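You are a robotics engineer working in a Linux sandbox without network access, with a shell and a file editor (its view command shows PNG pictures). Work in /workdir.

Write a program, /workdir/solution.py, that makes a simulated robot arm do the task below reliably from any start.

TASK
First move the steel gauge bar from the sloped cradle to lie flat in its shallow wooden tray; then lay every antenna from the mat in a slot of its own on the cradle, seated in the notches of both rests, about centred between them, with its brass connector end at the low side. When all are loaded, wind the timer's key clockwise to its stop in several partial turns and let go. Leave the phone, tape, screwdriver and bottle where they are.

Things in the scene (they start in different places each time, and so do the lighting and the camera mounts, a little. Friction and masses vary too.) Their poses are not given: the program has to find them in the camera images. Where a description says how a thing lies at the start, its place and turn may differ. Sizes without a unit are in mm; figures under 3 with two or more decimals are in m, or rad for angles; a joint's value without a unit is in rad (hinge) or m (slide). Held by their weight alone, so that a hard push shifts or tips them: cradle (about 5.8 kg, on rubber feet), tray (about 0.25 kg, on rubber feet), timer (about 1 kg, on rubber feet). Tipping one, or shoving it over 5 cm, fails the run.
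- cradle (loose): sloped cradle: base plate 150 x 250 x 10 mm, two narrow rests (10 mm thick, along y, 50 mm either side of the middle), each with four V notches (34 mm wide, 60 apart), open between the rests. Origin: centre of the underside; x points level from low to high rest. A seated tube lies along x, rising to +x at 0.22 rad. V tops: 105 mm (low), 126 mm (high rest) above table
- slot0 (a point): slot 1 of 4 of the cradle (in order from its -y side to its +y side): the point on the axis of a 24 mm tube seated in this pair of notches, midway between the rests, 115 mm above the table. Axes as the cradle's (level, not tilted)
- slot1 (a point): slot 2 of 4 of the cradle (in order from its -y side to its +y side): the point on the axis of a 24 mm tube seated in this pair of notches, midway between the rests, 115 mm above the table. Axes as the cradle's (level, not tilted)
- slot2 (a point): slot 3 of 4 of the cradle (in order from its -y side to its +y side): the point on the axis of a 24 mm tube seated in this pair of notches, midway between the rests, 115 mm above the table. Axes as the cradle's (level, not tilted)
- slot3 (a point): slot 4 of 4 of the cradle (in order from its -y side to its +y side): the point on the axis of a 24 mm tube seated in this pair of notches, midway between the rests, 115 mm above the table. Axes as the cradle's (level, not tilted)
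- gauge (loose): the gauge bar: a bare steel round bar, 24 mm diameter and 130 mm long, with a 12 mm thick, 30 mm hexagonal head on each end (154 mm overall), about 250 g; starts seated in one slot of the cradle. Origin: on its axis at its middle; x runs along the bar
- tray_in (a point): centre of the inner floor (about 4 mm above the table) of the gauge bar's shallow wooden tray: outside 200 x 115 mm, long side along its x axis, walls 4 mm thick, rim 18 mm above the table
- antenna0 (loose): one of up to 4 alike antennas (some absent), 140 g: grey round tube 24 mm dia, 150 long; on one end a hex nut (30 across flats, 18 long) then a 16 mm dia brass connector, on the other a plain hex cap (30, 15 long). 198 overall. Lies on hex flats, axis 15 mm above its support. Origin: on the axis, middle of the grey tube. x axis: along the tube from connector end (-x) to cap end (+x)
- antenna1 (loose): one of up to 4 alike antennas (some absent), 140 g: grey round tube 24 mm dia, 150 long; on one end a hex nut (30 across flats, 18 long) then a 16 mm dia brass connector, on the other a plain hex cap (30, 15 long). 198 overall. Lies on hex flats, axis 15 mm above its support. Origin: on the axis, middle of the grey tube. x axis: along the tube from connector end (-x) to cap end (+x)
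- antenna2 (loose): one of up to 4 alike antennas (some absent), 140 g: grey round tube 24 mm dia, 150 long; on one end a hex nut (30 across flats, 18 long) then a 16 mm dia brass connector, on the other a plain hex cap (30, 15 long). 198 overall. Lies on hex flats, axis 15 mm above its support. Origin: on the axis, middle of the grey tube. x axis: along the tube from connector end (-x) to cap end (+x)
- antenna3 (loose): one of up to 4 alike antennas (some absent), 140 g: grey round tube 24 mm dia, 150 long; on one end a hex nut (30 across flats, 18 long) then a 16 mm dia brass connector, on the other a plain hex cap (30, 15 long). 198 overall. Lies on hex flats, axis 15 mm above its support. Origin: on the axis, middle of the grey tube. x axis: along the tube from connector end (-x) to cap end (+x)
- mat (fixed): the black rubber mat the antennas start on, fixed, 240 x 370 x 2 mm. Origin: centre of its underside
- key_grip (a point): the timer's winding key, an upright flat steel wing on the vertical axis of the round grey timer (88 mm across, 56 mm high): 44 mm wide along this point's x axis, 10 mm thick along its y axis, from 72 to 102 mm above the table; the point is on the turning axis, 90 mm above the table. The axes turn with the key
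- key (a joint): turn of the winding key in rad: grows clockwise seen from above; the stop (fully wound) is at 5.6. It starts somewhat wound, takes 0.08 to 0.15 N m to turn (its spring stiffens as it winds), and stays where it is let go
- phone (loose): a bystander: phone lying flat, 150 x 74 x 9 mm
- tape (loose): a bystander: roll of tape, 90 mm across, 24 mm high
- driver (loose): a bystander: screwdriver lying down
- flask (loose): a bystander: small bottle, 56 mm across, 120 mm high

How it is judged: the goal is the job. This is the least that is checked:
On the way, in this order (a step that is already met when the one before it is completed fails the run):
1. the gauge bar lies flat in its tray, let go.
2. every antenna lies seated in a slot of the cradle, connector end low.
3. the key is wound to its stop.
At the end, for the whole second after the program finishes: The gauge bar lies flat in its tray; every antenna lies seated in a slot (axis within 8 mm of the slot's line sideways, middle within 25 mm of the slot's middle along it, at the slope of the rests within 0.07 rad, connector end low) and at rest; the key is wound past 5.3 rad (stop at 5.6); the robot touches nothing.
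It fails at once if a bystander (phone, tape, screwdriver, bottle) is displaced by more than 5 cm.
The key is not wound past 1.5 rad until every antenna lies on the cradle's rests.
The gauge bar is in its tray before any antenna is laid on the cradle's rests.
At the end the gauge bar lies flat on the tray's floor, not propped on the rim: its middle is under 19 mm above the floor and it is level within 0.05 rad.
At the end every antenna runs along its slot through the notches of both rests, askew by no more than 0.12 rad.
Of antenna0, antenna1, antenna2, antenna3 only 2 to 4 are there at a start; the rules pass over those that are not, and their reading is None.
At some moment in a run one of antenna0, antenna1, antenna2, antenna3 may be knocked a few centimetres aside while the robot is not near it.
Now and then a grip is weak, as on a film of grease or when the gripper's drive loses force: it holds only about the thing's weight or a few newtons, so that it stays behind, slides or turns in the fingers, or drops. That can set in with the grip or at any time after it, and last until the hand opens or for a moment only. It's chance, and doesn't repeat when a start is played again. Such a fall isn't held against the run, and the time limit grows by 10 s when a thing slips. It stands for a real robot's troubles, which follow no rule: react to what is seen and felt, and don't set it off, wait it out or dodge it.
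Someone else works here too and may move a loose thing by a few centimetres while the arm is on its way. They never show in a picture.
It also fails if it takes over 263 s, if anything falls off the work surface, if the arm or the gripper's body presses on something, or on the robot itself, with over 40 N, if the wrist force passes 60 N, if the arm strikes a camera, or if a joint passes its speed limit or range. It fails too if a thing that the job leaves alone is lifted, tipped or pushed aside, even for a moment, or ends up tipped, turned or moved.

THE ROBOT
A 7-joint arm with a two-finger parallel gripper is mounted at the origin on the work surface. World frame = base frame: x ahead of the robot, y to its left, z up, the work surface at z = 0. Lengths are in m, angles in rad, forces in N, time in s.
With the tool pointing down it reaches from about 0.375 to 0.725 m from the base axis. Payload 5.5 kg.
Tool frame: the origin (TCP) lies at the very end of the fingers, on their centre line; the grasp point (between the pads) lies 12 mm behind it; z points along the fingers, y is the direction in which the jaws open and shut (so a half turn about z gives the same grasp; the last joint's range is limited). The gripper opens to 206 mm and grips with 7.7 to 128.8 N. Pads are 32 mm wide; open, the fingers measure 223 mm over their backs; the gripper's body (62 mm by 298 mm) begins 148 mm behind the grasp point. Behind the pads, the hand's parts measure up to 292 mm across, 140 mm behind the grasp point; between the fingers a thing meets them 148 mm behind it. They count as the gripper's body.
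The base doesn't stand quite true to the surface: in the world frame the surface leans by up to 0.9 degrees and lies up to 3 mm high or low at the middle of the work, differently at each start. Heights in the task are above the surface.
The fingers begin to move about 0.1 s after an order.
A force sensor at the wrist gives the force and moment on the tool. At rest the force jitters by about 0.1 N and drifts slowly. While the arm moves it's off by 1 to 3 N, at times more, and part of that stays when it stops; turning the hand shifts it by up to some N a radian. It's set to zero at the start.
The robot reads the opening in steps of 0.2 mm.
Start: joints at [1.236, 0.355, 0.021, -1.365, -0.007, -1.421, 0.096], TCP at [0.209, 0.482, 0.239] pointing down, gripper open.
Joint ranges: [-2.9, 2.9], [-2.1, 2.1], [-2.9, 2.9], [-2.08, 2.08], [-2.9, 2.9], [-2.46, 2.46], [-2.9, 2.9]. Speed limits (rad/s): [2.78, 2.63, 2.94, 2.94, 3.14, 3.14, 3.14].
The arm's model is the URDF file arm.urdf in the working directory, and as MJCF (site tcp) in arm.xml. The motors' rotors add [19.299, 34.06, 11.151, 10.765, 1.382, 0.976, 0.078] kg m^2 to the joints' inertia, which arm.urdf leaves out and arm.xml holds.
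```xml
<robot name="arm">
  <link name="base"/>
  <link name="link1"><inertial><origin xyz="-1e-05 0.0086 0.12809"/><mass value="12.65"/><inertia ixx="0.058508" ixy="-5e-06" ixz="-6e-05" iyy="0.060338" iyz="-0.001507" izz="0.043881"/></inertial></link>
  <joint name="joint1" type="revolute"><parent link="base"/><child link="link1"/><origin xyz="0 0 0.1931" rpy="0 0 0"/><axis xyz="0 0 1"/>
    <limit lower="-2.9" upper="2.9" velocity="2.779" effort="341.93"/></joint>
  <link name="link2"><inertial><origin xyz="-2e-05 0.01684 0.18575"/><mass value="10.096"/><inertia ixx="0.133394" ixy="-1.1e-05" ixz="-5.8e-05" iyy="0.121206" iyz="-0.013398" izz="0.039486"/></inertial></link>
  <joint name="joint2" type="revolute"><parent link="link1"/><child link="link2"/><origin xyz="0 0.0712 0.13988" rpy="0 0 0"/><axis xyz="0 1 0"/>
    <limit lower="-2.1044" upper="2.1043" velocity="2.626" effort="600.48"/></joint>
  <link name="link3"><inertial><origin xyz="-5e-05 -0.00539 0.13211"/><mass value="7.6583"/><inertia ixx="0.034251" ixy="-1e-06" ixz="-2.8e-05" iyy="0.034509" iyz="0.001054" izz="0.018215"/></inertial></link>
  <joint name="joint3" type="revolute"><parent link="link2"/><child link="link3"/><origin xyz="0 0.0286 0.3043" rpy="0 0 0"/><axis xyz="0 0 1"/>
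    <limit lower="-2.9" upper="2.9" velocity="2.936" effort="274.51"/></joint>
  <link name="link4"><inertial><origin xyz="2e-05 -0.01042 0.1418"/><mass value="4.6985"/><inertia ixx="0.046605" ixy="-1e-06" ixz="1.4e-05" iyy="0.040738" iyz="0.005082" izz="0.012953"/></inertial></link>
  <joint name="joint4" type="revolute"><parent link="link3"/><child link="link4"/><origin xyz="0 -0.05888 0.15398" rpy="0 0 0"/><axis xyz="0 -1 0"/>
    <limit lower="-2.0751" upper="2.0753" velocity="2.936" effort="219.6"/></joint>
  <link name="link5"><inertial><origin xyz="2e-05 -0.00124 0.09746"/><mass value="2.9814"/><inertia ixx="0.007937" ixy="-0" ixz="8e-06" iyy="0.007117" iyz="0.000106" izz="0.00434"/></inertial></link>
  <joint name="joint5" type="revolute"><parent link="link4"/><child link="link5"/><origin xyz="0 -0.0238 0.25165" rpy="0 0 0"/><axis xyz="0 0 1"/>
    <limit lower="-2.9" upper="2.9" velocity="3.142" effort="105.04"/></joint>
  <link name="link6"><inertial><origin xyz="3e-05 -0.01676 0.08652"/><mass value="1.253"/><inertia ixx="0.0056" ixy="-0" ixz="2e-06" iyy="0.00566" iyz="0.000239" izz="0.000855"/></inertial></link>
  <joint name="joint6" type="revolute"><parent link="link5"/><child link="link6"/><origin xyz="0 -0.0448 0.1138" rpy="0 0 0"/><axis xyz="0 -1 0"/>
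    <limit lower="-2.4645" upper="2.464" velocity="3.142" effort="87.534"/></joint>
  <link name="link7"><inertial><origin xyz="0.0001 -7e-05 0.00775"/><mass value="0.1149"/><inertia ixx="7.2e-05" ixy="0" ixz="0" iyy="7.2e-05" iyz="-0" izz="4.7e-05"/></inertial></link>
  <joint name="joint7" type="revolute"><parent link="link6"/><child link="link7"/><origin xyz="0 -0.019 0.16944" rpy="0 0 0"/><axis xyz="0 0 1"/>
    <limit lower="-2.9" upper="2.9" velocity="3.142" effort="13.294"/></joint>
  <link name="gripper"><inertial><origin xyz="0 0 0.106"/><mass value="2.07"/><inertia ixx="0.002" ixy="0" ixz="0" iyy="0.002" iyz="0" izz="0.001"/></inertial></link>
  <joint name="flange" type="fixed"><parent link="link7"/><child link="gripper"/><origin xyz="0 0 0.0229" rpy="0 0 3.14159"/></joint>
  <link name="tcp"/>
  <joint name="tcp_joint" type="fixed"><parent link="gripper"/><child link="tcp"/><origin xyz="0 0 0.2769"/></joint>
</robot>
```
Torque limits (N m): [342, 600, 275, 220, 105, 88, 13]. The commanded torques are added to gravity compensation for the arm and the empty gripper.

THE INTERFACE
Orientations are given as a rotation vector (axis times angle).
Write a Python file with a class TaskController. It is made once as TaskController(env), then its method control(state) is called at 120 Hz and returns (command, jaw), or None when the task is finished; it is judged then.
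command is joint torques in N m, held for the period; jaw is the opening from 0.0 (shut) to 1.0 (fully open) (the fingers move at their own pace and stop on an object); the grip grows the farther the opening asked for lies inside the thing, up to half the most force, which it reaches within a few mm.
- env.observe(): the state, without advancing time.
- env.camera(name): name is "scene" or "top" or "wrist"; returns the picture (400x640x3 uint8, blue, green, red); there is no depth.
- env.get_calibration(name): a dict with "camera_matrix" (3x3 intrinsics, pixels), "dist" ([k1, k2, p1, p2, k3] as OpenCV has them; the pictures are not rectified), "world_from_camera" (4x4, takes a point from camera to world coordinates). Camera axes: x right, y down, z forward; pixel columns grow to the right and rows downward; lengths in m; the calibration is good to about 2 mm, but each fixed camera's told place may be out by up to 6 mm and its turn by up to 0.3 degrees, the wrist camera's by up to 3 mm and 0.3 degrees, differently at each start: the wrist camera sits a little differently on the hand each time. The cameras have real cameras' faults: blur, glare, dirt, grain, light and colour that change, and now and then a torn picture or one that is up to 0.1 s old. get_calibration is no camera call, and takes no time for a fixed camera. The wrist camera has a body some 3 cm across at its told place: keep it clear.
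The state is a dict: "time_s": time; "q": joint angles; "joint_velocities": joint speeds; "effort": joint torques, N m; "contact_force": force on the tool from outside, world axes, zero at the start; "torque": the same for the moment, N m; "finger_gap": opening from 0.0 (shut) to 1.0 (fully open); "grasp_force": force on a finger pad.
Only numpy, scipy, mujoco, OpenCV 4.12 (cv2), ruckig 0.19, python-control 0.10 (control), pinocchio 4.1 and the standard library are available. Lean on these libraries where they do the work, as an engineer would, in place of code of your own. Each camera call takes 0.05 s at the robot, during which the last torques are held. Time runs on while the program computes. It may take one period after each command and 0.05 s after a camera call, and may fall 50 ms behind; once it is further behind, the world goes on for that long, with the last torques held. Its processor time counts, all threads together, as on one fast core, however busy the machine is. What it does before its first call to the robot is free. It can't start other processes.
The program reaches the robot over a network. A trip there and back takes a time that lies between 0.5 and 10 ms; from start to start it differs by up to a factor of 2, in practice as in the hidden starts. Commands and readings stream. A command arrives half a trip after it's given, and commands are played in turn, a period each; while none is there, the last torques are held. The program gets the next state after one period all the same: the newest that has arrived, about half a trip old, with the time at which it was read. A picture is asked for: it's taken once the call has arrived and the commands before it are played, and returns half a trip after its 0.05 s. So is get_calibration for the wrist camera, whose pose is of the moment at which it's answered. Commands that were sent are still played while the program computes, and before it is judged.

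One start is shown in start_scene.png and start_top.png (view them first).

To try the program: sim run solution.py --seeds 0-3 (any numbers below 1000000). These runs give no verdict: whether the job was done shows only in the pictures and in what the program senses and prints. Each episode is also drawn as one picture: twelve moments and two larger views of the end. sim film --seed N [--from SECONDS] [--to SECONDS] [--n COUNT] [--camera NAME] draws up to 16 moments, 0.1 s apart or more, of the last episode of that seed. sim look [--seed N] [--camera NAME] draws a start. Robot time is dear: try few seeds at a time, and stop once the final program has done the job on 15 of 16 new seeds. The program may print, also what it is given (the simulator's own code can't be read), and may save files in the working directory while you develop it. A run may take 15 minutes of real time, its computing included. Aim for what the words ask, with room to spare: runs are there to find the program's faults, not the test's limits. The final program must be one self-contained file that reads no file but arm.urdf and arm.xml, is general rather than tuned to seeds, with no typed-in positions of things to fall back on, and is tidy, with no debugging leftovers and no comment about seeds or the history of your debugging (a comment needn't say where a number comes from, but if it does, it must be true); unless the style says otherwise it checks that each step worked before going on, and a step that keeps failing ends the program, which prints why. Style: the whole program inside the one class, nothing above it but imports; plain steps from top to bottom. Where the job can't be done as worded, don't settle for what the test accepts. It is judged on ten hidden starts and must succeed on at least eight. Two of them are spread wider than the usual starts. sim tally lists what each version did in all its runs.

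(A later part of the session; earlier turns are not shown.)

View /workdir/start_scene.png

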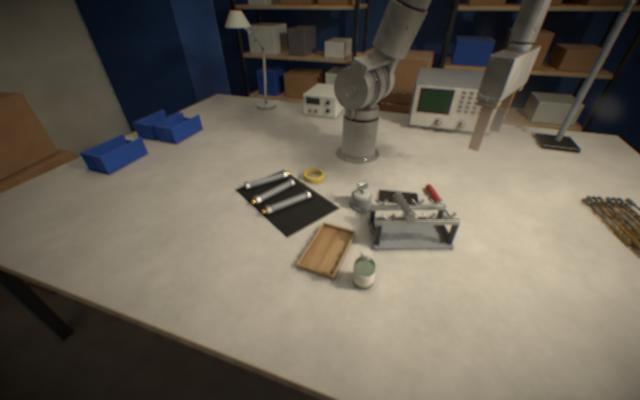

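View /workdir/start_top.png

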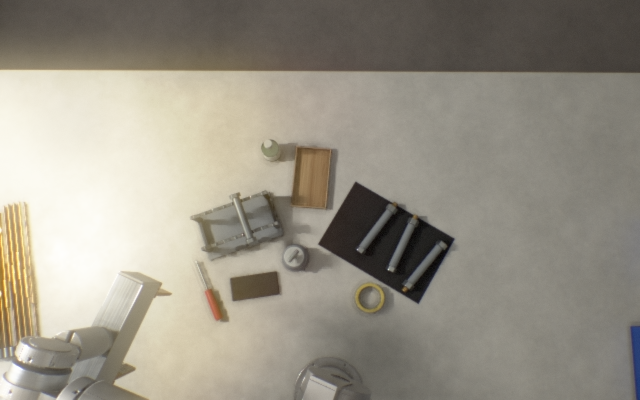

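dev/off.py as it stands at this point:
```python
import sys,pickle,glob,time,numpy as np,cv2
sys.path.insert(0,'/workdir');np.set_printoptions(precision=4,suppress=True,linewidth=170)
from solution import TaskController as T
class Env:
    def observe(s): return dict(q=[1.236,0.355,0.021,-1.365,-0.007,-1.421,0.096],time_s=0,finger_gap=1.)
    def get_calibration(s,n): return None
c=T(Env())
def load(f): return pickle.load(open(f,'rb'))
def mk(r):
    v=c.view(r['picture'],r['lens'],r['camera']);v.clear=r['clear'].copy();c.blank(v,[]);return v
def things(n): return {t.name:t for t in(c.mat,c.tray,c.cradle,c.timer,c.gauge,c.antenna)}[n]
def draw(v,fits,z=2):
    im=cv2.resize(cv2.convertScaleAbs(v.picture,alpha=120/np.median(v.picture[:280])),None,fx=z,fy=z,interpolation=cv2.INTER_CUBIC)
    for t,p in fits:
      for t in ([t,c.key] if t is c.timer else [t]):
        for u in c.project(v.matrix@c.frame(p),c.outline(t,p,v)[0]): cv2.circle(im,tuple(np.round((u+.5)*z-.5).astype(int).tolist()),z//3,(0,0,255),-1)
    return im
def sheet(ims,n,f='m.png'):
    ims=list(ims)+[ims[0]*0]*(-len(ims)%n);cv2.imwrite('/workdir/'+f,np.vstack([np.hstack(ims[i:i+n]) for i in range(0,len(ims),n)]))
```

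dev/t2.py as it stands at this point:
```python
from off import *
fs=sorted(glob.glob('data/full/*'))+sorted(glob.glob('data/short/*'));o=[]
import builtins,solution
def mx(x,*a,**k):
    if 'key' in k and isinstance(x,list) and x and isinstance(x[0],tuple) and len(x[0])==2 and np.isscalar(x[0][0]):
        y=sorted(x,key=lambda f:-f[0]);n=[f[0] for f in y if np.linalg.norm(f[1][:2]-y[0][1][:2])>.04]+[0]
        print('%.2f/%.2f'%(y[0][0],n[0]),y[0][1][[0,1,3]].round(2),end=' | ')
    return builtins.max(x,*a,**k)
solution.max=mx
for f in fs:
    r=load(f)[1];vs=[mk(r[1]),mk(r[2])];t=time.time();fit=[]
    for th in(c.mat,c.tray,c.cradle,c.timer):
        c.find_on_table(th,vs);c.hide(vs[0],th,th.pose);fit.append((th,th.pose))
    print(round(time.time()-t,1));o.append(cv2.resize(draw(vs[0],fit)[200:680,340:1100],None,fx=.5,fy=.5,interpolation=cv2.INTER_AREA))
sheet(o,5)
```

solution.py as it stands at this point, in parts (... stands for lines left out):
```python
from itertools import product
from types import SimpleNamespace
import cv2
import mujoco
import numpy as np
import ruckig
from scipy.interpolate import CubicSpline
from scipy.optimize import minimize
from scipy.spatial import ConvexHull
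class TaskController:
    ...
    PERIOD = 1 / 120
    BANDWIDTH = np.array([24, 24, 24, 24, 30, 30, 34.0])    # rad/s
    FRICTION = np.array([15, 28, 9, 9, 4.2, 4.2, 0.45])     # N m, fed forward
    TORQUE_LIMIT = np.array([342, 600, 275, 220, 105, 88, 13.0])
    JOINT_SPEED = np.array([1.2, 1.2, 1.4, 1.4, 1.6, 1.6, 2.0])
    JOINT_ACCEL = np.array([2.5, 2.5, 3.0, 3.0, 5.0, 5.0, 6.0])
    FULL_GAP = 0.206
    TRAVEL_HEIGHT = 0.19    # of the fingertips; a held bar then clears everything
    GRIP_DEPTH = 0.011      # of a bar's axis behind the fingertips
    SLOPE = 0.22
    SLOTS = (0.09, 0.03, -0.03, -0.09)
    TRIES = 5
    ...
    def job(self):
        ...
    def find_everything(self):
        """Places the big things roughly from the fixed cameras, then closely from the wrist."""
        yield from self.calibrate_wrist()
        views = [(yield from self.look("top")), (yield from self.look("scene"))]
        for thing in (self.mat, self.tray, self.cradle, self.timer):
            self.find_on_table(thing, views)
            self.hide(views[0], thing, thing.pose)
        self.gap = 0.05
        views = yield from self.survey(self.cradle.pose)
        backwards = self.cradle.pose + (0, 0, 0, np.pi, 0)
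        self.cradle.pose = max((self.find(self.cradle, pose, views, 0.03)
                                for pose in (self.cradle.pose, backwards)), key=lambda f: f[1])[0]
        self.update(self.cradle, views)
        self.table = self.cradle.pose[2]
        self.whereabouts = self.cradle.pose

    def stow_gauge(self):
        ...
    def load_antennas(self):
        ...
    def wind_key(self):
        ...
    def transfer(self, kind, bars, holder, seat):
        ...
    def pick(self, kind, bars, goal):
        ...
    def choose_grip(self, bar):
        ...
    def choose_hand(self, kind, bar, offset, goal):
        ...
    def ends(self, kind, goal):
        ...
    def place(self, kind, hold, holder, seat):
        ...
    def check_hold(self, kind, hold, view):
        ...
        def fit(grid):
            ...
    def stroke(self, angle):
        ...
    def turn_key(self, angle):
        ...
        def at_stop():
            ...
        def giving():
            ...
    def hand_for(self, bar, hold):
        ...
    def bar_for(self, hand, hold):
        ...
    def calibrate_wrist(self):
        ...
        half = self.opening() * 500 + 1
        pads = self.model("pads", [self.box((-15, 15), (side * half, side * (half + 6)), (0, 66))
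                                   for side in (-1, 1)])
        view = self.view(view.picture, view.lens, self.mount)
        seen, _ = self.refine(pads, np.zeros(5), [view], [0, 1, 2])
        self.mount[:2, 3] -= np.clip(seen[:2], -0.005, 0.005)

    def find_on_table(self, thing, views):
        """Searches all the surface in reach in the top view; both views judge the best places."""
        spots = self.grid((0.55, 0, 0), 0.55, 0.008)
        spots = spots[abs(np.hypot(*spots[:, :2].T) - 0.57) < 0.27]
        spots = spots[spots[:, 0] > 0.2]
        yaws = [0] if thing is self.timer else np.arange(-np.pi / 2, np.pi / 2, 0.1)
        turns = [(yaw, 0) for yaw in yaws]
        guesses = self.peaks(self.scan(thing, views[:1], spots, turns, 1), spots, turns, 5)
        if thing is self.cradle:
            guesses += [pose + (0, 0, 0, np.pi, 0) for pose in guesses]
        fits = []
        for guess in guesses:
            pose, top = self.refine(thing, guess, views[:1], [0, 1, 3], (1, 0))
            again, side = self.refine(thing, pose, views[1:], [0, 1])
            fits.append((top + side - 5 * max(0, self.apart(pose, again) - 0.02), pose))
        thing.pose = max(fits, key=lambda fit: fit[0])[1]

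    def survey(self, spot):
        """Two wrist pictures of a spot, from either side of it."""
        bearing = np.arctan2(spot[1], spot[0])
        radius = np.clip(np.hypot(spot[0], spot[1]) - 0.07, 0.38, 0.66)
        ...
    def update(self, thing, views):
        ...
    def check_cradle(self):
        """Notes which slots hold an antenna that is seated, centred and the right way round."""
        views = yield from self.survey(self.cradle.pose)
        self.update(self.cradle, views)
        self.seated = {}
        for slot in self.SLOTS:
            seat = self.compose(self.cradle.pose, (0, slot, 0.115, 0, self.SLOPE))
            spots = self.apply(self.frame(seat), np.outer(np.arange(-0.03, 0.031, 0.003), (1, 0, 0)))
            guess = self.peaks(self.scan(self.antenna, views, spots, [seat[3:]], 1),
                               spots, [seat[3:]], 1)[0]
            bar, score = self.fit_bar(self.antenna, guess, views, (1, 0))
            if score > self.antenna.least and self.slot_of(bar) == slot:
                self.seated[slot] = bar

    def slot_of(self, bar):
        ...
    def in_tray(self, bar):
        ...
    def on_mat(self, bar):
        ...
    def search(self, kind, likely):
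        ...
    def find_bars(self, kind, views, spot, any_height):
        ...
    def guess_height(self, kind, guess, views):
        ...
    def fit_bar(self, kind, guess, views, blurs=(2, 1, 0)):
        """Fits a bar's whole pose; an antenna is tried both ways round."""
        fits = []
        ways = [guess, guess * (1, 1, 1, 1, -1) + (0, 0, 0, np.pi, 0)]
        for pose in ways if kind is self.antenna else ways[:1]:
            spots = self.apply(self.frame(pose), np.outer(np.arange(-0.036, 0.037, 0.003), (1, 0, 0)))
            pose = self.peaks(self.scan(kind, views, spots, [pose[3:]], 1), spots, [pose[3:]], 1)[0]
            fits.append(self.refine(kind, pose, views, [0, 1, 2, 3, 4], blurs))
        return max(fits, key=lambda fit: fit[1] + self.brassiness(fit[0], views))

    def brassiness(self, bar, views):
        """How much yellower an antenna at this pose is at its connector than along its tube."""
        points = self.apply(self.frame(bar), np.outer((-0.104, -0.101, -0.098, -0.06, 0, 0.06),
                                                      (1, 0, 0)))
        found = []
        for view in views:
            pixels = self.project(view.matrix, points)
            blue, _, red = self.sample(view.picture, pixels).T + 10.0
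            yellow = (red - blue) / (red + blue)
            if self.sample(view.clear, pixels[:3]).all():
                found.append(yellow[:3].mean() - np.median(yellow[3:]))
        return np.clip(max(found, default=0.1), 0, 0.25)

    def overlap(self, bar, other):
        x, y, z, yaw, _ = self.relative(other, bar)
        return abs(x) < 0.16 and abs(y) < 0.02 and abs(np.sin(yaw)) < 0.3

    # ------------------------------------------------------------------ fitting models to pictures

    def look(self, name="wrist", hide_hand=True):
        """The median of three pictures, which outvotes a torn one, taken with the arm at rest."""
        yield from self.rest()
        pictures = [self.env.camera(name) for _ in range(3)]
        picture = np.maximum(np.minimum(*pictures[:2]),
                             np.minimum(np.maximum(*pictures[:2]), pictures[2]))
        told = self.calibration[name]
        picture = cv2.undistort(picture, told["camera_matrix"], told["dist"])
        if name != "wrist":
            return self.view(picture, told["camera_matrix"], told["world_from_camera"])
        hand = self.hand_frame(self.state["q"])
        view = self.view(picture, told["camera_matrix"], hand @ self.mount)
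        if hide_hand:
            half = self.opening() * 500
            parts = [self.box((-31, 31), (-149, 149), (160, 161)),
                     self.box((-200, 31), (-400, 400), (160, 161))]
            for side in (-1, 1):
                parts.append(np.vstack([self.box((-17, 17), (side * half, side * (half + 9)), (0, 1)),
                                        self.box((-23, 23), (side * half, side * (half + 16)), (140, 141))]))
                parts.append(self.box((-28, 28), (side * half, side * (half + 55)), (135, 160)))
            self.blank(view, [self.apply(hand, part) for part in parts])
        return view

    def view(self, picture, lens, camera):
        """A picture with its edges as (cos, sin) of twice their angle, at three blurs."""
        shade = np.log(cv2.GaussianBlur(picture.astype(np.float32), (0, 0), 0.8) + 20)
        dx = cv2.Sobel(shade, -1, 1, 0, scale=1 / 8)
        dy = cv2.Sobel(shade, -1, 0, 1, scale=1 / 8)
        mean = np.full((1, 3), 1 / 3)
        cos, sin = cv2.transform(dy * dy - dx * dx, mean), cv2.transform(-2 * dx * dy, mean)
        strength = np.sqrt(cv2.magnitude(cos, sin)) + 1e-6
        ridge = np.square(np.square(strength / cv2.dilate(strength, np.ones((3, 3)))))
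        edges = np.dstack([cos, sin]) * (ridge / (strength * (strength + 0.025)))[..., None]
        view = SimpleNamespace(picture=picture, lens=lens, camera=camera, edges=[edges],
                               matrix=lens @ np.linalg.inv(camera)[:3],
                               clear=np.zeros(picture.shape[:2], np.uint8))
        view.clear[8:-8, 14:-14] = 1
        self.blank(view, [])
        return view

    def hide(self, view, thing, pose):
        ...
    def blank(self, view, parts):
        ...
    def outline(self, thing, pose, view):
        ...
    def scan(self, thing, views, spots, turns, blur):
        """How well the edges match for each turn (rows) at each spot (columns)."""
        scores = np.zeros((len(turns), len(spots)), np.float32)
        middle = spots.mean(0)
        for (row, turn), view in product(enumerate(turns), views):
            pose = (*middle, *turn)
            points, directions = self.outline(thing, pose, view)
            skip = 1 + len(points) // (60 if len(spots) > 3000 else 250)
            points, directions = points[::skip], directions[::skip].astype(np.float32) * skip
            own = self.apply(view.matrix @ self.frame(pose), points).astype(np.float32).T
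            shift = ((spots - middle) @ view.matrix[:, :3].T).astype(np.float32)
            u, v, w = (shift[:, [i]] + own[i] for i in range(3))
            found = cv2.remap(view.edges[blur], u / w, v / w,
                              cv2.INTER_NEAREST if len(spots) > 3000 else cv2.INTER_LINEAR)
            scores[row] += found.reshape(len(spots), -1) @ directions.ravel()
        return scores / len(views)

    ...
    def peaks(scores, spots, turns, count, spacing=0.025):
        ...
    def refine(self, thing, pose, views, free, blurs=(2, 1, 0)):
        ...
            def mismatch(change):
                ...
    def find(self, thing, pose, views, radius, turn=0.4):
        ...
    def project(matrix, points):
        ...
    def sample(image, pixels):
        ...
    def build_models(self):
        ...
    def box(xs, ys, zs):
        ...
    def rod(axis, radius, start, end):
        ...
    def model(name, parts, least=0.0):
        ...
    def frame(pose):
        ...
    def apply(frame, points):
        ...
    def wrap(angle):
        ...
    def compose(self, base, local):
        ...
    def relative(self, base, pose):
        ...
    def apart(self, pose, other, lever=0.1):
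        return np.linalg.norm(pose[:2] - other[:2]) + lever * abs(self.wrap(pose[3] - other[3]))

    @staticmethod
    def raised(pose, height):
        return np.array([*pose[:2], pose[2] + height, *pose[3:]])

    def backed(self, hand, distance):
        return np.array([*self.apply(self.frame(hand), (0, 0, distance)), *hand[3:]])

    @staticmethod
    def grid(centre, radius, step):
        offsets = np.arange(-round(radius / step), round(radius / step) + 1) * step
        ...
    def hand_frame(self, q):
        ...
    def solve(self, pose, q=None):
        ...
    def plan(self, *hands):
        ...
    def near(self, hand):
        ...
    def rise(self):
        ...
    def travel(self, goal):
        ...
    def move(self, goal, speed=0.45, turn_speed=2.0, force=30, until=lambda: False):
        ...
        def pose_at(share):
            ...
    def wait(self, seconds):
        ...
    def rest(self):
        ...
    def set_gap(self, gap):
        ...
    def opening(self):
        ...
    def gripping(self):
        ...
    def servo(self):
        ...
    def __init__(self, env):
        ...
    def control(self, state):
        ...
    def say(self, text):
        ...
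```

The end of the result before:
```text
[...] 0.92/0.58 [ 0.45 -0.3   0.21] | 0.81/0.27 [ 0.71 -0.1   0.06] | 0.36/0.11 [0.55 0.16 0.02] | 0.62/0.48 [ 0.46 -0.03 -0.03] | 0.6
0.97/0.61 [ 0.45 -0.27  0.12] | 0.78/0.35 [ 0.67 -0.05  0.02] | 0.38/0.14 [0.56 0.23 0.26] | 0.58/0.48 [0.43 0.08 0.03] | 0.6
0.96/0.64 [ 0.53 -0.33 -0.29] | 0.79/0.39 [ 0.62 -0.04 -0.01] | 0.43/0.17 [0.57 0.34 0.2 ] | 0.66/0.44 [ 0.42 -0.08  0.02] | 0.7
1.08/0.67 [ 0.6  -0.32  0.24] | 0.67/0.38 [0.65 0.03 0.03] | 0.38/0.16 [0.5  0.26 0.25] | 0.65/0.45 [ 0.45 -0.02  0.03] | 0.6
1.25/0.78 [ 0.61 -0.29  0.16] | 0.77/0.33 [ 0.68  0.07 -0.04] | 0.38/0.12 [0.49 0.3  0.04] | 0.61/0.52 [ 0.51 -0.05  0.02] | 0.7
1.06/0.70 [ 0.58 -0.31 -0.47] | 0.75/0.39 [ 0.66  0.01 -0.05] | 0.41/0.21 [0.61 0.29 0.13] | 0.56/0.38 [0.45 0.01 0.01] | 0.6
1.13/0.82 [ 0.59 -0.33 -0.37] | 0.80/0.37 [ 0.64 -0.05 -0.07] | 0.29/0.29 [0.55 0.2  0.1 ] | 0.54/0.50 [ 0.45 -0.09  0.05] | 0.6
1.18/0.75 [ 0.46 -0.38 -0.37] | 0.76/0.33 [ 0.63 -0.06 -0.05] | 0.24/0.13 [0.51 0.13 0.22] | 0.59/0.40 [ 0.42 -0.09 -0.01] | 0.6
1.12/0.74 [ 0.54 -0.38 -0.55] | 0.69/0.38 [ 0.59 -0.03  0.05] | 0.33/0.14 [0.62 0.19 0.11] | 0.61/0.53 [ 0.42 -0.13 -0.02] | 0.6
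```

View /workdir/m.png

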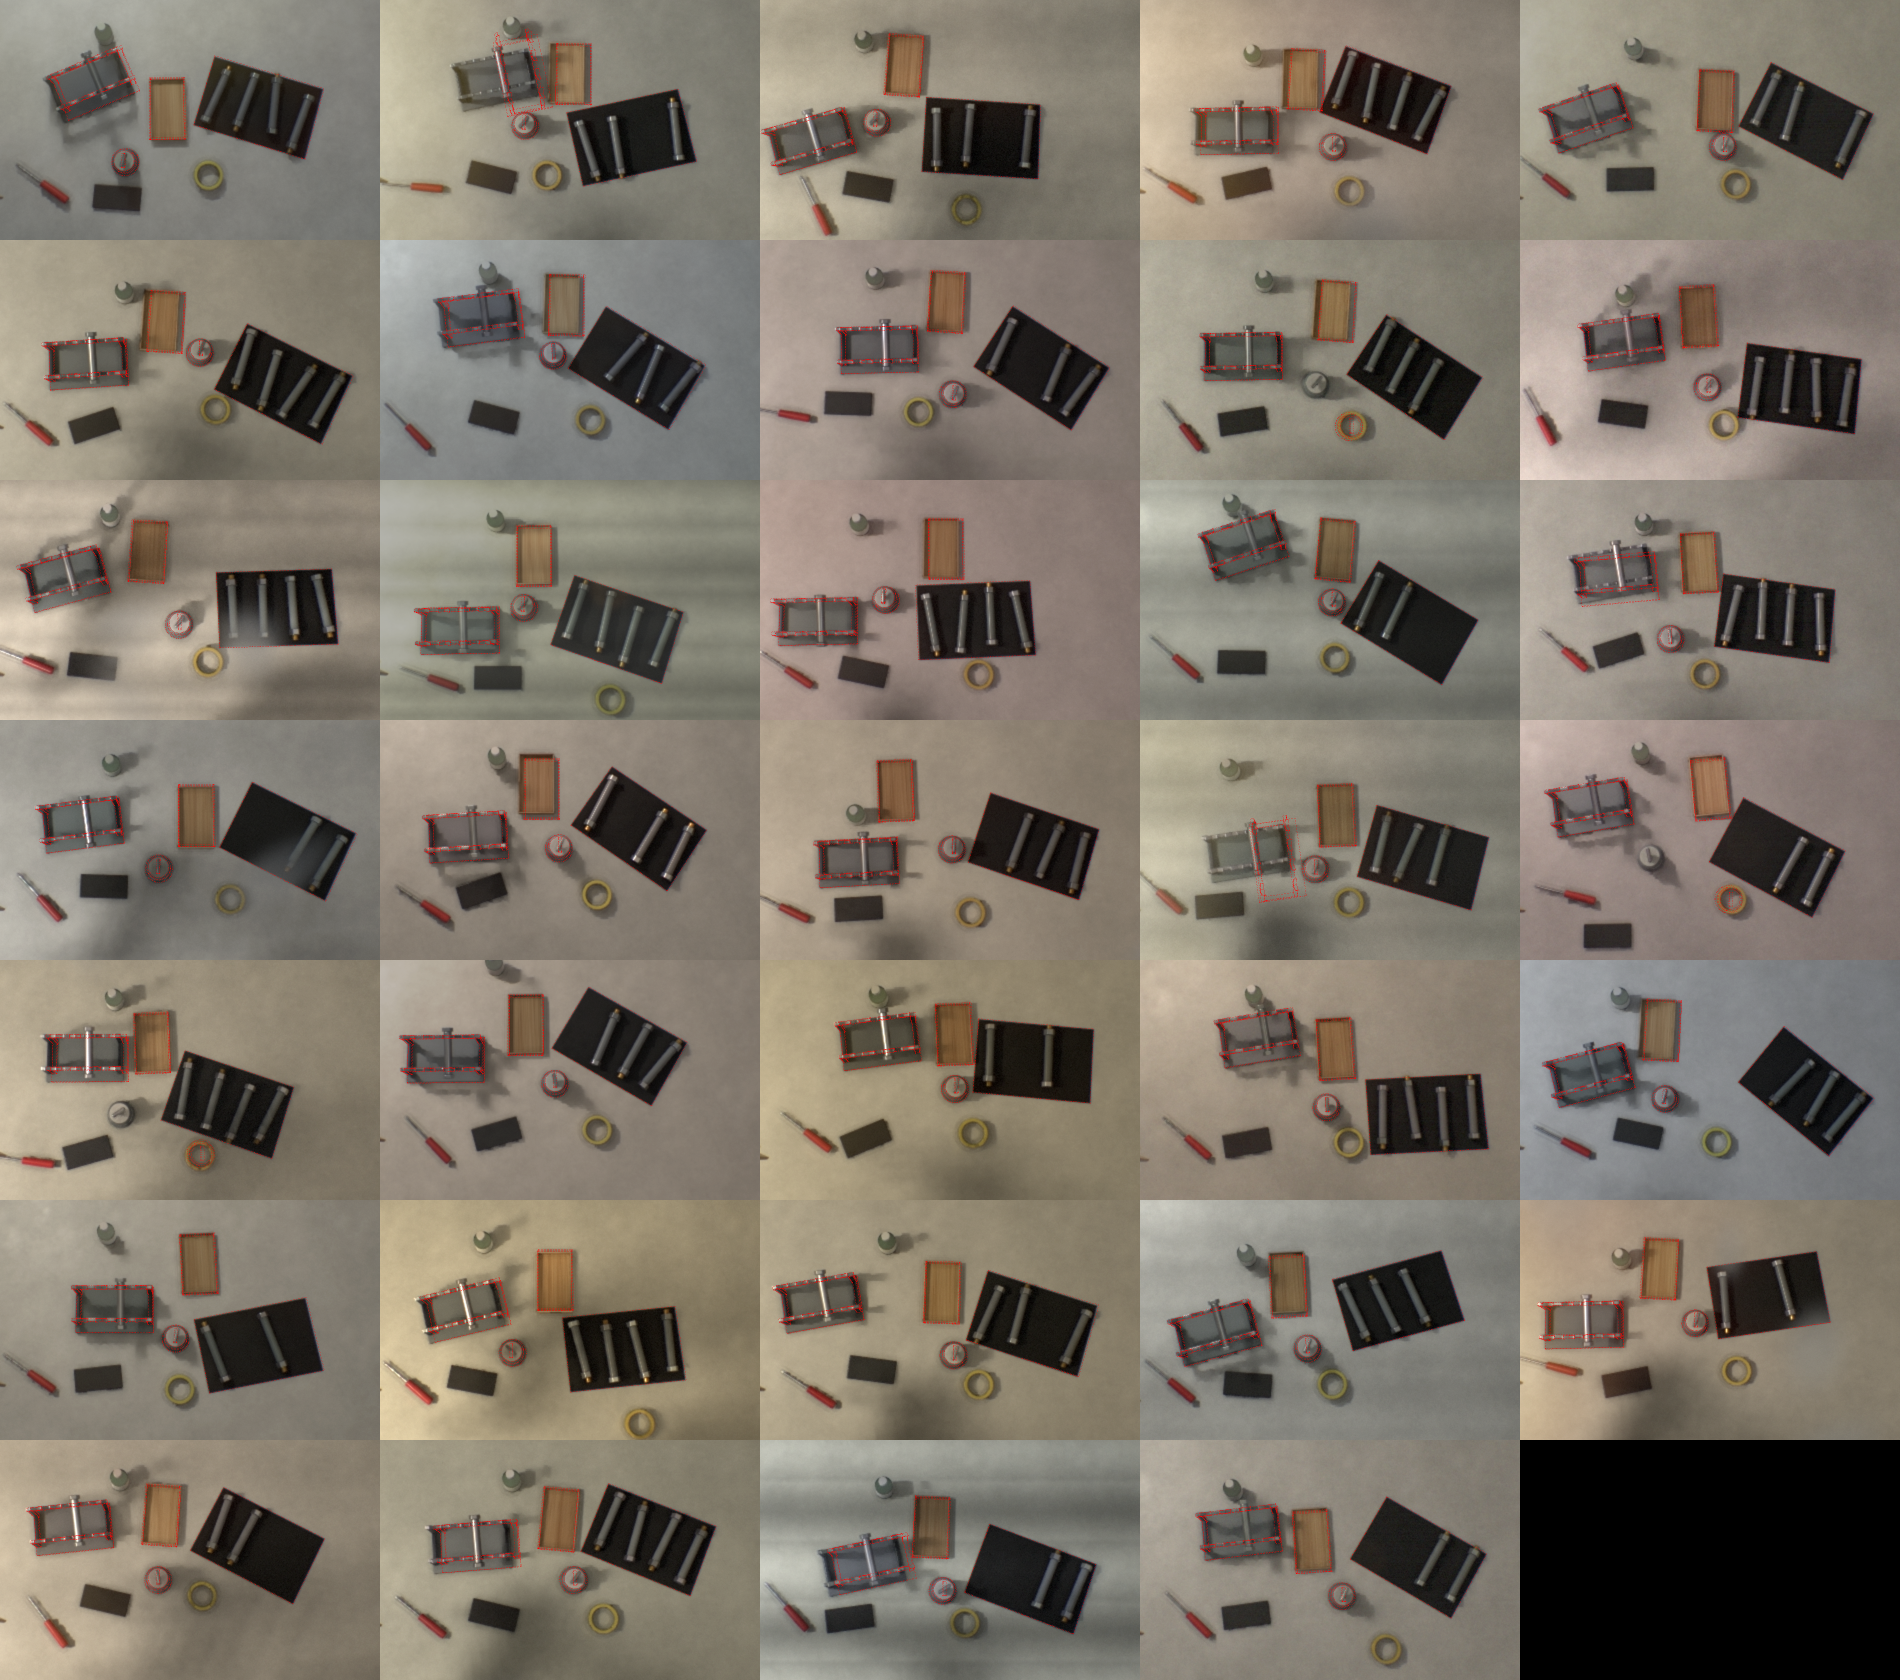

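```bash
cd /workdir; cat > dev/ed.py <<'E'
class Ed:
    def __enter__(s): s.s=open('/workdir/solution.py').read(); return s
    def __exit__(s,t,*a):
        if t is None: open('/workdir/solution.py','w').write(s.s)
    def rep(s,a,b):
        assert s.s.count(a)==1,(a,s.s.count(a)); s.s=s.s.replace(a,b)
    def fn(s,name,new):
        import re
        m=re.search(r'(    @staticmethod\n)?    def %s\(.*?\n\n(?=    (def |@|# --))'%name,s.s,re.S); assert m,name
        s.s=s.s[:m.start()]+(new.strip('\n')+'\n\n' if new else '')+s.s[m.end():]
E
cd dev; python - <<'E'
from ed import Ed
with Ed() as e:
    e.fn('find_on_table','''
    def find_on_table(self, thing, views):
        """Searches all the surface in reach in the top view; both views judge the best places."""
        spots = self.grid((0.55, 0, 0), 0.6, 0.006)
        spots = spots[(abs(np.hypot(*spots[:, :2].T) - 0.57) < 0.27) & (spots[:, 0] > 0.2)]
        yaws = [0] if thing is self.timer else np.arange(-np.pi / 2, np.pi / 2, 0.07)
        turns = [(yaw, 0) for yaw in yaws]
        fits = []
        for guess in self.peaks(self.scan(thing, views[:1], spots, turns, 1), spots, turns, 8):
            pose, top = self.refine(thing, guess, views[:1], [0, 1, 3], (1, 0))
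            again, side = self.refine(thing, pose, views[1:], [0, 1])
            colour = self.tint(views[0], self.apply(self.frame(pose), thing.points)).mean()
            fits.append((top + side - 5 * max(0, self.apart(pose, again) - 0.02)
                         + (colour if thing is self.tray else -2 * colour * (thing is self.timer)), pose))
        thing.pose = max(fits, key=lambda fit: fit[0])[1]
''')
    e.fn('brassiness','''
    def brassiness(self, bar, views):
        """How much yellower an antenna at this pose is at its connector than along its tube."""
        points = self.along(bar, (-0.104, -0.101, -0.098, -0.06, 0, 0.06))
        tints = [self.tint(view, points) for view in views
                 if self.sample(view.clear, self.project(view.matrix, points[:3])).all()]
        return np.clip(max((t[:3].mean() - np.median(t[3:]) for t in tints), default=0.1), 0, 0.25)

    def tint(self, view, points):
        """How much yellower some points look than the picture does on the whole."""
        colours = np.vstack([self.sample(view.picture, self.project(view.matrix, points)),
                             np.median(view.picture[::8, ::8], (0, 1))]) + 10.0
        yellow = (colours[:, 2] - colours[:, 0]) / (colours[:, 2] + colours[:, 0])
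        return yellow[:-1] - yellow[-1]
''')
    e.rep('''    def backed(self''','''    def along(self, pose, distances):
        return self.apply(self.frame(pose), np.outer(distances, (1, 0, 0)))

    def backed(self''')
    e.rep("self.apply(self.frame(seat), np.outer(np.arange(-0.03, 0.031, 0.003), (1, 0, 0)))","self.along(seat, np.arange(-0.03, 0.031, 0.003))")
    e.rep("self.apply(self.frame(pose), np.outer(np.arange(-0.036, 0.037, 0.003), (1, 0, 0)))","self.along(pose, np.arange(-0.036, 0.037, 0.003))")
    e.rep("(60 if len(spots) > 3000 else 250)","(150 if len(spots) > 3000 else 400)")
    e.rep('''        shade = np.log(cv2.GaussianBlur(picture.astype(np.float32), (0, 0), 0.8) + 20)
''','''        shade = np.log(cv2.GaussianBlur(picture.astype(np.float32), (0, 0), 0.8) + 20)
        shade = cv2.transform(shade, 2 * np.eye(3) - 1 / 3)     # colour counts twice
''')
    e.rep('''            parts = [self.box((-31, 31), (-149, 149), (160, 161)),
                     self.box((-200, 31), (-400, 400), (160, 161))]
''','''            parts = [self.box((-100, 27), (-400, 400), (160, 161))]
''')
    e.rep("self.box((-28, 28), (side * half, side * (half + 55)), (135, 160))","self.box((-21, 21), (side * half, side * (half + 55)), (137, 160))")
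E
cat > t3.py <<'E'
from off import *
fs=sorted(glob.glob('data/full/*'));o=[]
import solution
for f in fs:
    r=load(f)[1];vs=[mk(r[1]),mk(r[2])];c.seated={}
    for th in(c.mat,c.tray,c.cradle,c.timer):
        c.find_on_table(th,vs);c.hide(vs[0],th,th.pose)
    W=[mk(x) for x in r[3:]];print(f)
    for th,v in((c.cradle,W[:2]),(c.tray,W[1:3])):
        p,s=c.find(th,th.pose,v,.06);q,s2=c.find(th,th.pose+(0,0,0,np.pi,0),v,.06);print(th.name,p-th.pose,round(s,2),round(s2,2),[round(c.find(th,p+(0,0,0,np.pi/2,0),[x],.06)[1],2) for x in v]);th.pose=p
    c.table=c.cradle.pose[2]
    for kind,v,spot,ah in((c.gauge,W[:2],c.cradle.pose,True),(c.antenna,W[2:],c.mat.pose,False),(c.antenna,W[:2],c.cradle.pose,True)):
        fb=T.fit_bar;L=[]
        def spy(k,*a):
            x=fb(c,k,*a)
            if k is kind:L.append(x)
            return x
        c.fit_bar=spy;t=time.time();b=c.find_bars(kind,v,spot,ah);t=time.time()-t
        seen=[]
        for p,s in sorted(L,key=lambda x:-x[1]):
            if not any(c.overlap(p,q) for q,_ in seen):seen.append((p,s))
        print('  ',kind.name,'%.1fs'%t,len(b),' '.join('%.2f(z%.0f p%.2f b%.2f)'%(s,1000*(p[2]-c.table),p[4],c.brassiness(p,v)) for p,s in seen[:6]))
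        if kind is c.gauge: g=b; print('     ',[c.relative(c.cradle.pose,x) for x in b[:1]])
    o.append(draw(W[1],[(c.cradle,c.cradle.pose),(c.tray,c.tray.pose)]+[(c.gauge,x) for x in g])[:500,300:1250])
sheet(o,2)
E
cd ..; python dev/t2.py | cut -d'|' -f3,4,5; python dev/t3.py
```

```text
 0.30/0.16 [0.65 0.22 0.39] | 0.64/0.24 [ 0.4   0.12 -0.01] | 2.3
 0.33/0.24 [0.64 0.14 0.24] | 0.50/0.30 [ 0.5   0.06 -0.03] | 2.2
 0.41/0.20 [0.46 0.32 0.31] | 0.55/0.33 [ 0.52  0.12 -0.03] | 2.1
 0.30/0.21 [0.5  0.2  0.03] | 0.52/0.22 [ 0.45 -0.09  0.02] | 2.1
 0.39/0.16 [0.56 0.29 0.31] | 0.64/0.35 [ 0.46 -0.14  0.04] | 2.0
 0.42/0.13 [0.51 0.24 0.09] | 0.65/0.29 [ 0.56 -0.11  0.02] | 2.1
 0.31/0.16 [0.66 0.19 0.11] | 0.62/0.24 [ 0.54 -0.05  0.01] | 2.1
 0.39/0.17 [0.54 0.12 0.04] | 0.69/0.34 [ 0.4  -0.12  0.02] | 2.1
 0.34/0.22 [0.55 0.16 0.04] | 0.54/0.30 [ 0.46 -0.06 -0.01] | 2.1
 0.43/0.24 [0.59 0.17 0.15] | 0.63/0.33 [ 0.45 -0.1  -0.01] | 2.0
 0.34/0.20 [0.6  0.29 0.26] | 0.64/0.38 [ 0.45 -0.05  0.  ] | 2.1
 0.42/0.16 [0.43 0.27 0.01] | 0.59/0.40 [ 0.5   0.07 -0.03] | 2.1
 0.36/0.16 [0.48 0.3  0.02] | 0.60/0.30 [ 0.55  0.1  -0.07] | 2.0
 0.35/0.15 [0.68 0.18 0.35] | 0.62/0.32 [ 0.51 -0.11  0.01] | 2.1
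 0.35/0.21 [0.64 0.19 0.19] | 0.58/0.31 [0.43 0.01 0.  ] | 2.1
 0.40/0.20 [0.56 0.27 0.15] | 0.65/0.37 [ 0.43  0.03 -0.03] | 2.0
 0.34/0.08 [0.54 0.22 0.07] | 0.57/0.30 [ 0.51 -0.06 -0.  ] | 2.0
 0.36/0.19 [0.48 0.18 0.03] | 0.67/0.26 [ 0.52 -0.11 -0.03] | 2.1
 0.38/0.21 [0.47 0.17 0.13] | 0.56/0.40 [ 0.42 -0.04 -0.03] | 2.1
 0.37/0.15 [0.62 0.28 0.15] | 0.53/0.34 [ 0.45  0.09 -0.02] | 2.1
 0.43/0.22 [0.61 0.26 0.02] | 0.58/0.36 [0.43 0.14 0.03] | 2.1
 0.43/0.18 [0.57 0.32 0.03] | 0.69/0.39 [ 0.5  -0.03  0.01] | 2.0
 0.36/0.26 [0.66 0.13 0.11] | 0.63/0.21 [ 0.5  -0.09 -0.02] | 2.0
 0.32/0.13 [0.68 0.14 0.14] | 0.63/0.30 [ 0.46 -0.07  0.02] | 2.0
 0.38/0.18 [0.53 0.29 0.28] | 0.65/0.28 [ 0.46  0.06 -0.04] | 2.0
 0.37/0.10 [0.55 0.16 0.02] | 0.62/0.28 [ 0.46 -0.03 -0.03] | 2.0
 0.38/0.22 [0.56 0.23 0.26] | 0.63/0.33 [0.43 0.08 0.03] | 2.0
 0.43/0.18 [0.57 0.34 0.2 ] | 0.70/0.35 [ 0.42 -0.08  0.02] | 2.0
 0.38/0.14 [0.5  0.26 0.25] | 0.68/0.26 [ 0.45 -0.02  0.03] | 2.2
 0.38/0.19 [0.49 0.3  0.04] | 0.59/0.33 [ 0.51 -0.05  0.02] | 2.1
 0.41/0.22 [0.61 0.29 0.13] | 0.57/0.30 [0.45 0.01 0.  ] | 2.1
 0.37/0.16 [0.55 0.23 0.1 ] | 0.60/0.31 [ 0.45 -0.1   0.02] | 2.0
 0.41/0.20 [0.5  0.16 0.21] | 0.68/0.29 [ 0.42 -0.09  0.02] | 2.0
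 0.33/0.20 [0.62 0.19 0.11] | 0.65/0.37 [ 0.42 -0.13  0.01] | 2.0
data/full/run_03b6e87f.pkl
cradle [-0.0027  0.0036 -0.0024 -0.0087  0.    ] 0.26 0.13 [np.float64(0.04), np.float64(0.12)]
tray [ 0.0031 -0.0078  0.0069  0.0193  0.    ] 0.38 0.38 [np.float64(0.18), np.float64(0.13)]
   gauge bar 0.9s 1 0.36(z115 p0.21 b0.02) 0.24(z105 p-0.23 b0.00) 0.23(z23 p0.10 b0.00) 0.23(z-4 p0.13 b0.00) 0.21(z11 p-0.30 b0.00) 0.19(z113 p0.46 b0.10)
      [array([ 0.0003, -0.0306,  0.115 , -0.0011,  0.2072])]
   antenna 0.4s 4 0.52(z19 p0.01 b0.25) 0.49(z20 p-0.00 b0.25) 0.49(z19 p-0.01 b0.25) 0.46(z19 p0.01 b0.25) 0.23(z15 p0.09 b0.02)
   antenna 0.9s 2 0.31(z100 p-0.17 b0.10) 0.27(z11 p0.17 b0.02) 0.18(z17 p-0.47 b0.03) 0.17(z21 p-0.40 b0.05) 0.16(z75 p0.20 b0.01) 0.14(z103 p0.70 b0.20)
data/full/run_07f47f71.pkl
cradle [-0.0056  0.0231  0.001  -0.0054  0.    ] 0.23 0.1 [np.float64(0.07), np.float64(0.13)]
tray [-0.0076  0.0251  0.     -0.0094  0.    ] 0.36 0.36 [np.float64(0.13), np.float64(0.17)]
   gauge bar 1.0s 1 0.37(z114 p0.23 b0.02) 0.20(z87 p0.04 b0.00) 0.20(z91 p0.22 b0.00) 0.20(z100 p0.03 b0.01) 0.19(z68 p-0.40 b0.00) 0.17(z80 p-0.13 b0.00)
      [array([-0.0003, -0.0297,  0.1138, -0.0007,  0.2333])]
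   antenna 0.4s 1 0.42(z12 p-0.02 b0.25) 0.23(z-7 p0.04 b0.19) 0.22(z22 p0.01 b0.05) 0.22(z-4 p0.74 b0.10) 0.21(z17 p0.05 b0.00) 0.18(z16 p-0.03 b0.03)
   antenna 0.9s 0 0.28(z57 p0.25 b0.02) 0.20(z-14 p0.08 b0.02) 0.20(z79 p0.23 b0.04) 0.19(z43 p0.32 b0.00) 0.19(z66 p-0.19 b0.00) 0.17(z69 p-0.23 b0.00)
data/full/run_1c0dd75d.pkl
cradle [-0.0011  0.0029  0.0018  0.0026  0.    ] 0.22 0.14 [np.float64(0.14), np.float64(0.12)]
tray [ 0.0038  0.0017 -0.0062 -0.0012  0.    ] 0.38 0.38 [np.float64(0.25), np.float64(0.15)]
   gauge bar 0.9s 1 0.26(z112 p0.21 b0.10) 0.24(z21 p0.12 b0.02) 0.23(z1 p0.39 b0.04) 0.22(z-12 p-0.05 b0.04) 0.18(z26 p-0.44 b0.01) 0.16(z98 p-0.35 b0.10)
      [array([-0.0011, -0.0287,  0.1115,  0.0039,  0.2095])]
   antenna 0.4s 4 0.54(z16 p0.00 b0.10) 0.48(z16 p-0.01 b0.25) 0.43(z17 p0.01 b0.25) 0.33(z-7 p0.00 b0.10) 0.28(z-2 p0.01 b0.00) 0.18(z15 p-0.14 b0.00)
   antenna 0.9s 0 0.21(z21 p0.03 b0.04) 0.21(z94 p0.15 b0.10) 0.21(z-39 p0.68 b0.04) 0.16(z56 p-0.20 b0.05) 0.13(z83 p0.41 b0.00) 0.13(z28 p-0.55 b0.04)
data/full/run_2d990c87.pkl
cradle [0.0042 0.0204 0.0008 0.0029 0.    ] 0.19 0.1 [np.float64(0.1), np.float64(0.11)]
tray [ 0.0097  0.003  -0.0079  0.0099  0.    ] 0.34 0.34 [np.float64(0.16), np.float64(0.18)]
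   gauge bar 0.8s 1 0.33(z113 p0.21 b0.02) 0.24(z18 p0.02 b0.00) 0.15(z16 p0.69 b0.05) 0.13(z113 p0.81 b0.00) 0.13(z82 p-0.08 b0.00) 0.12(z18 p-0.12 b0.10)
      [array([-0.    , -0.0288,  0.1134,  0.0016,  0.2125])]
   antenna 0.4s 4 0.48(z17 p-0.00 b0.25) 0.48(z17 p0.00 b0.25) 0.48(z18 p0.01 b0.25) 0.46(z17 p-0.02 b0.25) 0.24(z12 p-0.02 b0.00) 0.23(z-1 p0.08 b0.01)
   antenna 0.9s 0 0.19(z18 p0.21 b0.04) 0.18(z125 p0.33 b0.02) 0.18(z35 p0.14 b0.07) 0.17(z-26 p0.89 b0.01) 0.15(z18 p0.23 b0.03) 0.14(z79 p0.86 b0.00)
data/full/run_42895ed3.pkl
cradle [-0.0078 -0.0004 -0.0005 -0.0033  0.    ] 0.23 0.12 [np.float64(0.05), np.float64(0.04)]
tray [-0.0012  0.0036  0.0025  0.0057  0.    ] 0.33 0.33 [np.float64(0.1), np.float64(0.17)]
   gauge bar 0.9s 3 0.36(z113 p0.21 b0.04) 0.26(z16 p-0.62 b0.10) 0.25(z93 p-0.04 b0.00) 0.21(z19 p0.12 b0.03) 0.19(z12 p0.66 b0.00) 0.18(z13 p0.53 b0.03)
      [array([ 0.0008, -0.0305,  0.1135,  0.0042,  0.2069])]
   antenna 0.4s 3 0.51(z18 p0.00 b0.25) 0.49(z21 p0.00 b0.25) 0.48(z20 p0.01 b0.25) 0.31(z2 p-0.08 b0.02) 0.20(z26 p-0.03 b0.03)
   antenna 0.9s 0 0.25(z26 p-0.65 b0.10) 0.23(z6 p-0.09 b0.10) 0.21(z66 p0.21 b0.03) 0.21(z98 p0.25 b0.04) 0.18(z4 p-0.13 b0.07) 0.15(z22 p-0.02 b0.00)
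data/full/run_44094f07.pkl
cradle [0.0019 0.0004 0.0085 0.0012 0.    ] 0.18 0.09 [np.float64(0.11), np.float64(0.1)]
tray [-0.0006  0.0003 -0.0004 -0.0014  0.    ] 0.35 0.35 [np.float64(0.09), np.float64(0.08)]
   gauge bar 0.9s 2 0.34(z110 p0.24 b0.02) 0.28(z34 p-0.10 b0.00) 0.22(z19 p0.02 b0.01) 0.20(z86 p0.03 b0.00) 0.16(z92 p0.12 b0.03) 0.15(z86 p0.24 b0.00)
      [array([-0.0022, -0.0293,  0.1095, -0.0007,  0.2377])]
   antenna 0.4s 4 0.53(z4 p-0.00 b0.25) 0.51(z5 p-0.00 b0.25) 0.48(z7 p-0.00 b0.25) 0.47(z6 p0.02 b0.25) 0.21(z9 p-0.03 b0.02) 0.21(z-5 p0.16 b0.01)
   antenna 0.9s 1 0.26(z55 p0.25 b0.00) 0.22(z16 p0.52 b0.02) 0.19(z93 p-0.10 b0.00) 0.18(z71 p0.39 b0.03) 0.18(z19 p-0.01 b0.00) 0.16(z81 p-0.00 b0.00)
data/full/run_4d77c161.pkl
cradle [-0.0004  0.0022 -0.0013 -0.0007  0.    ] 0.23 0.12 [np.float64(0.09), np.float64(0.05)]
tray [-0.0004 -0.0007 -0.0024  0.004   0.    ] 0.37 0.37 [np.float64(0.14), np.float64(0.2)]
   gauge bar 0.9s 2 0.35(z115 p0.21 b0.02) 0.30(z121 p0.03 b0.02) 0.19(z22 p-0.31 b0.05) 0.17(z14 p0.18 b0.05) 0.15(z70 p-0.38 b0.01) 0.13(z106 p0.55 b0.00)
      [array([-0.0004, -0.0318,  0.1155, -0.0011,  0.2147])]
   antenna 0.3s 3 0.50(z11 p-0.00 b0.25) 0.46(z13 p0.02 b0.25) 0.45(z11 p0.02 b0.25) 0.24(z19 p0.04 b0.05) 0.24(z14 p-0.01 b0.00) 0.24(z-18 p-0.19 b0.25)
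   antenna 0.9s 0 0.29(z114 p-0.19 b0.10) 0.24(z86 p0.29 b0.10) 0.19(z-1 p-0.06 b0.04) 0.17(z65 p0.15 b0.00) 0.17(z15 p-0.13 b0.10) 0.14(z122 p0.50 b0.00)
data/full/run_72815fcd.pkl
cradle [0.0011 0.0029 0.0008 0.0178 0.    ] 0.21 0.11 [np.float64(0.1), np.float64(0.12)]
tray [-0.0002 -0.0024  0.0044  0.0129  0.    ] 0.38 0.38 [np.float64(0.17), np.float64(0.2)]
   gauge bar 0.8s 1 0.25(z107 p0.12 b0.10) 0.22(z81 p0.04 b0.00) 0.20(z33 p-0.53 b0.10) 0.17(z88 p-0.43 b0.02) 0.14(z120 p0.29 b0.00) 0.13(z13 p0.16 b0.05)
      [array([ 0.0003, -0.0333,  0.1066, -0.0548,  0.1247])]
   antenna 0.3s 3 0.53(z13 p0.02 b0.25) 0.52(z14 p0.01 b0.25) 0.47(z15 p0.02 b0.25) 0.23(z5 p-0.18 b0.01) 0.19(z9 p0.14 b0.04)
   antenna 0.9s 1 0.29(z54 p0.21 b0.10) 0.21(z26 p0.15 b0.00) 0.20(z15 p0.12 b0.02) 0.19(z73 p0.06 b0.00) 0.18(z59 p-0.05 b0.00) 0.15(z14 p0.95 b0.00)
data/full/run_7da1e480.pkl
cradle [-0.0081  0.0174  0.0006 -0.0039  0.    ] 0.16 0.09 [np.float64(0.06), np.float64(0.1)]
tray [-0.0066 -0.0013 -0.0027 -0.0021  0.    ] 0.4 0.4 [np.float64(0.17), np.float64(0.2)]
   gauge bar 0.9s 1 0.33(z114 p0.22 b0.01) 0.19(z8 p0.49 b0.03) 0.19(z74 p-0.16 b0.00) 0.18(z107 p-0.12 b0.00) 0.15(z11 p-0.15 b0.10) 0.14(z41 p-0.81 b0.01)
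      [array([ 0.    , -0.0308,  0.1136, -0.0019,  0.2166])]
   antenna 0.4s 3 0.54(z13 p-0.01 b0.25) 0.52(z11 p-0.00 b0.24) 0.50(z12 p-0.00 b0.25) 0.19(z-12 p0.52 b0.01) 0.18(z16 p0.11 b0.00)
   antenna 1.0s 1 0.26(z55 p0.22 b0.00) 0.22(z53 p0.14 b0.00) 0.18(z12 p-0.35 b0.10) 0.17(z-6 p0.13 b0.01) 0.13(z130 p0.51 b0.08) 0.13(z104 p0.41 b0.05)
data/full/run_9f11e4d4.pkl
cradle [-0.0009  0.0055  0.0055 -0.0009  0.    ] 0.19 0.08 [np.float64(0.04), np.float64(0.07)]
tray [ 0.0011  0.0035  0.0051 -0.007   0.    ] 0.35 0.35 [np.float64(0.17), np.float64(0.18)]
   gauge bar 0.9s 1 0.35(z113 p0.20 b0.00) 0.24(z118 p0.01 b0.00) 0.22(z16 p0.02 b0.00) 0.20(z48 p-0.04 b0.03) 0.18(z72 p0.17 b0.02) 0.17(z99 p0.56 b0.00)
      [array([ 0.0007, -0.0303,  0.1128, -0.0018,  0.202 ])]
   antenna 0.4s 4 0.49(z15 p0.02 b0.25) 0.49(z16 p-0.04 b0.10) 0.46(z16 p0.01 b0.25) 0.45(z14 p-0.02 b0.25) 0.22(z20 p0.01 b0.03) 0.12(z9 p-0.02 b0.02)
   antenna 1.0s 0 0.21(z1 p-0.05 b0.02) 0.20(z94 p0.30 b0.02) 0.16(z83 p0.25 b0.03) 0.15(z11 p-0.16 b0.10) 0.14(z118 p0.37 b0.00) 0.14(z145 p0.50 b0.02)
```

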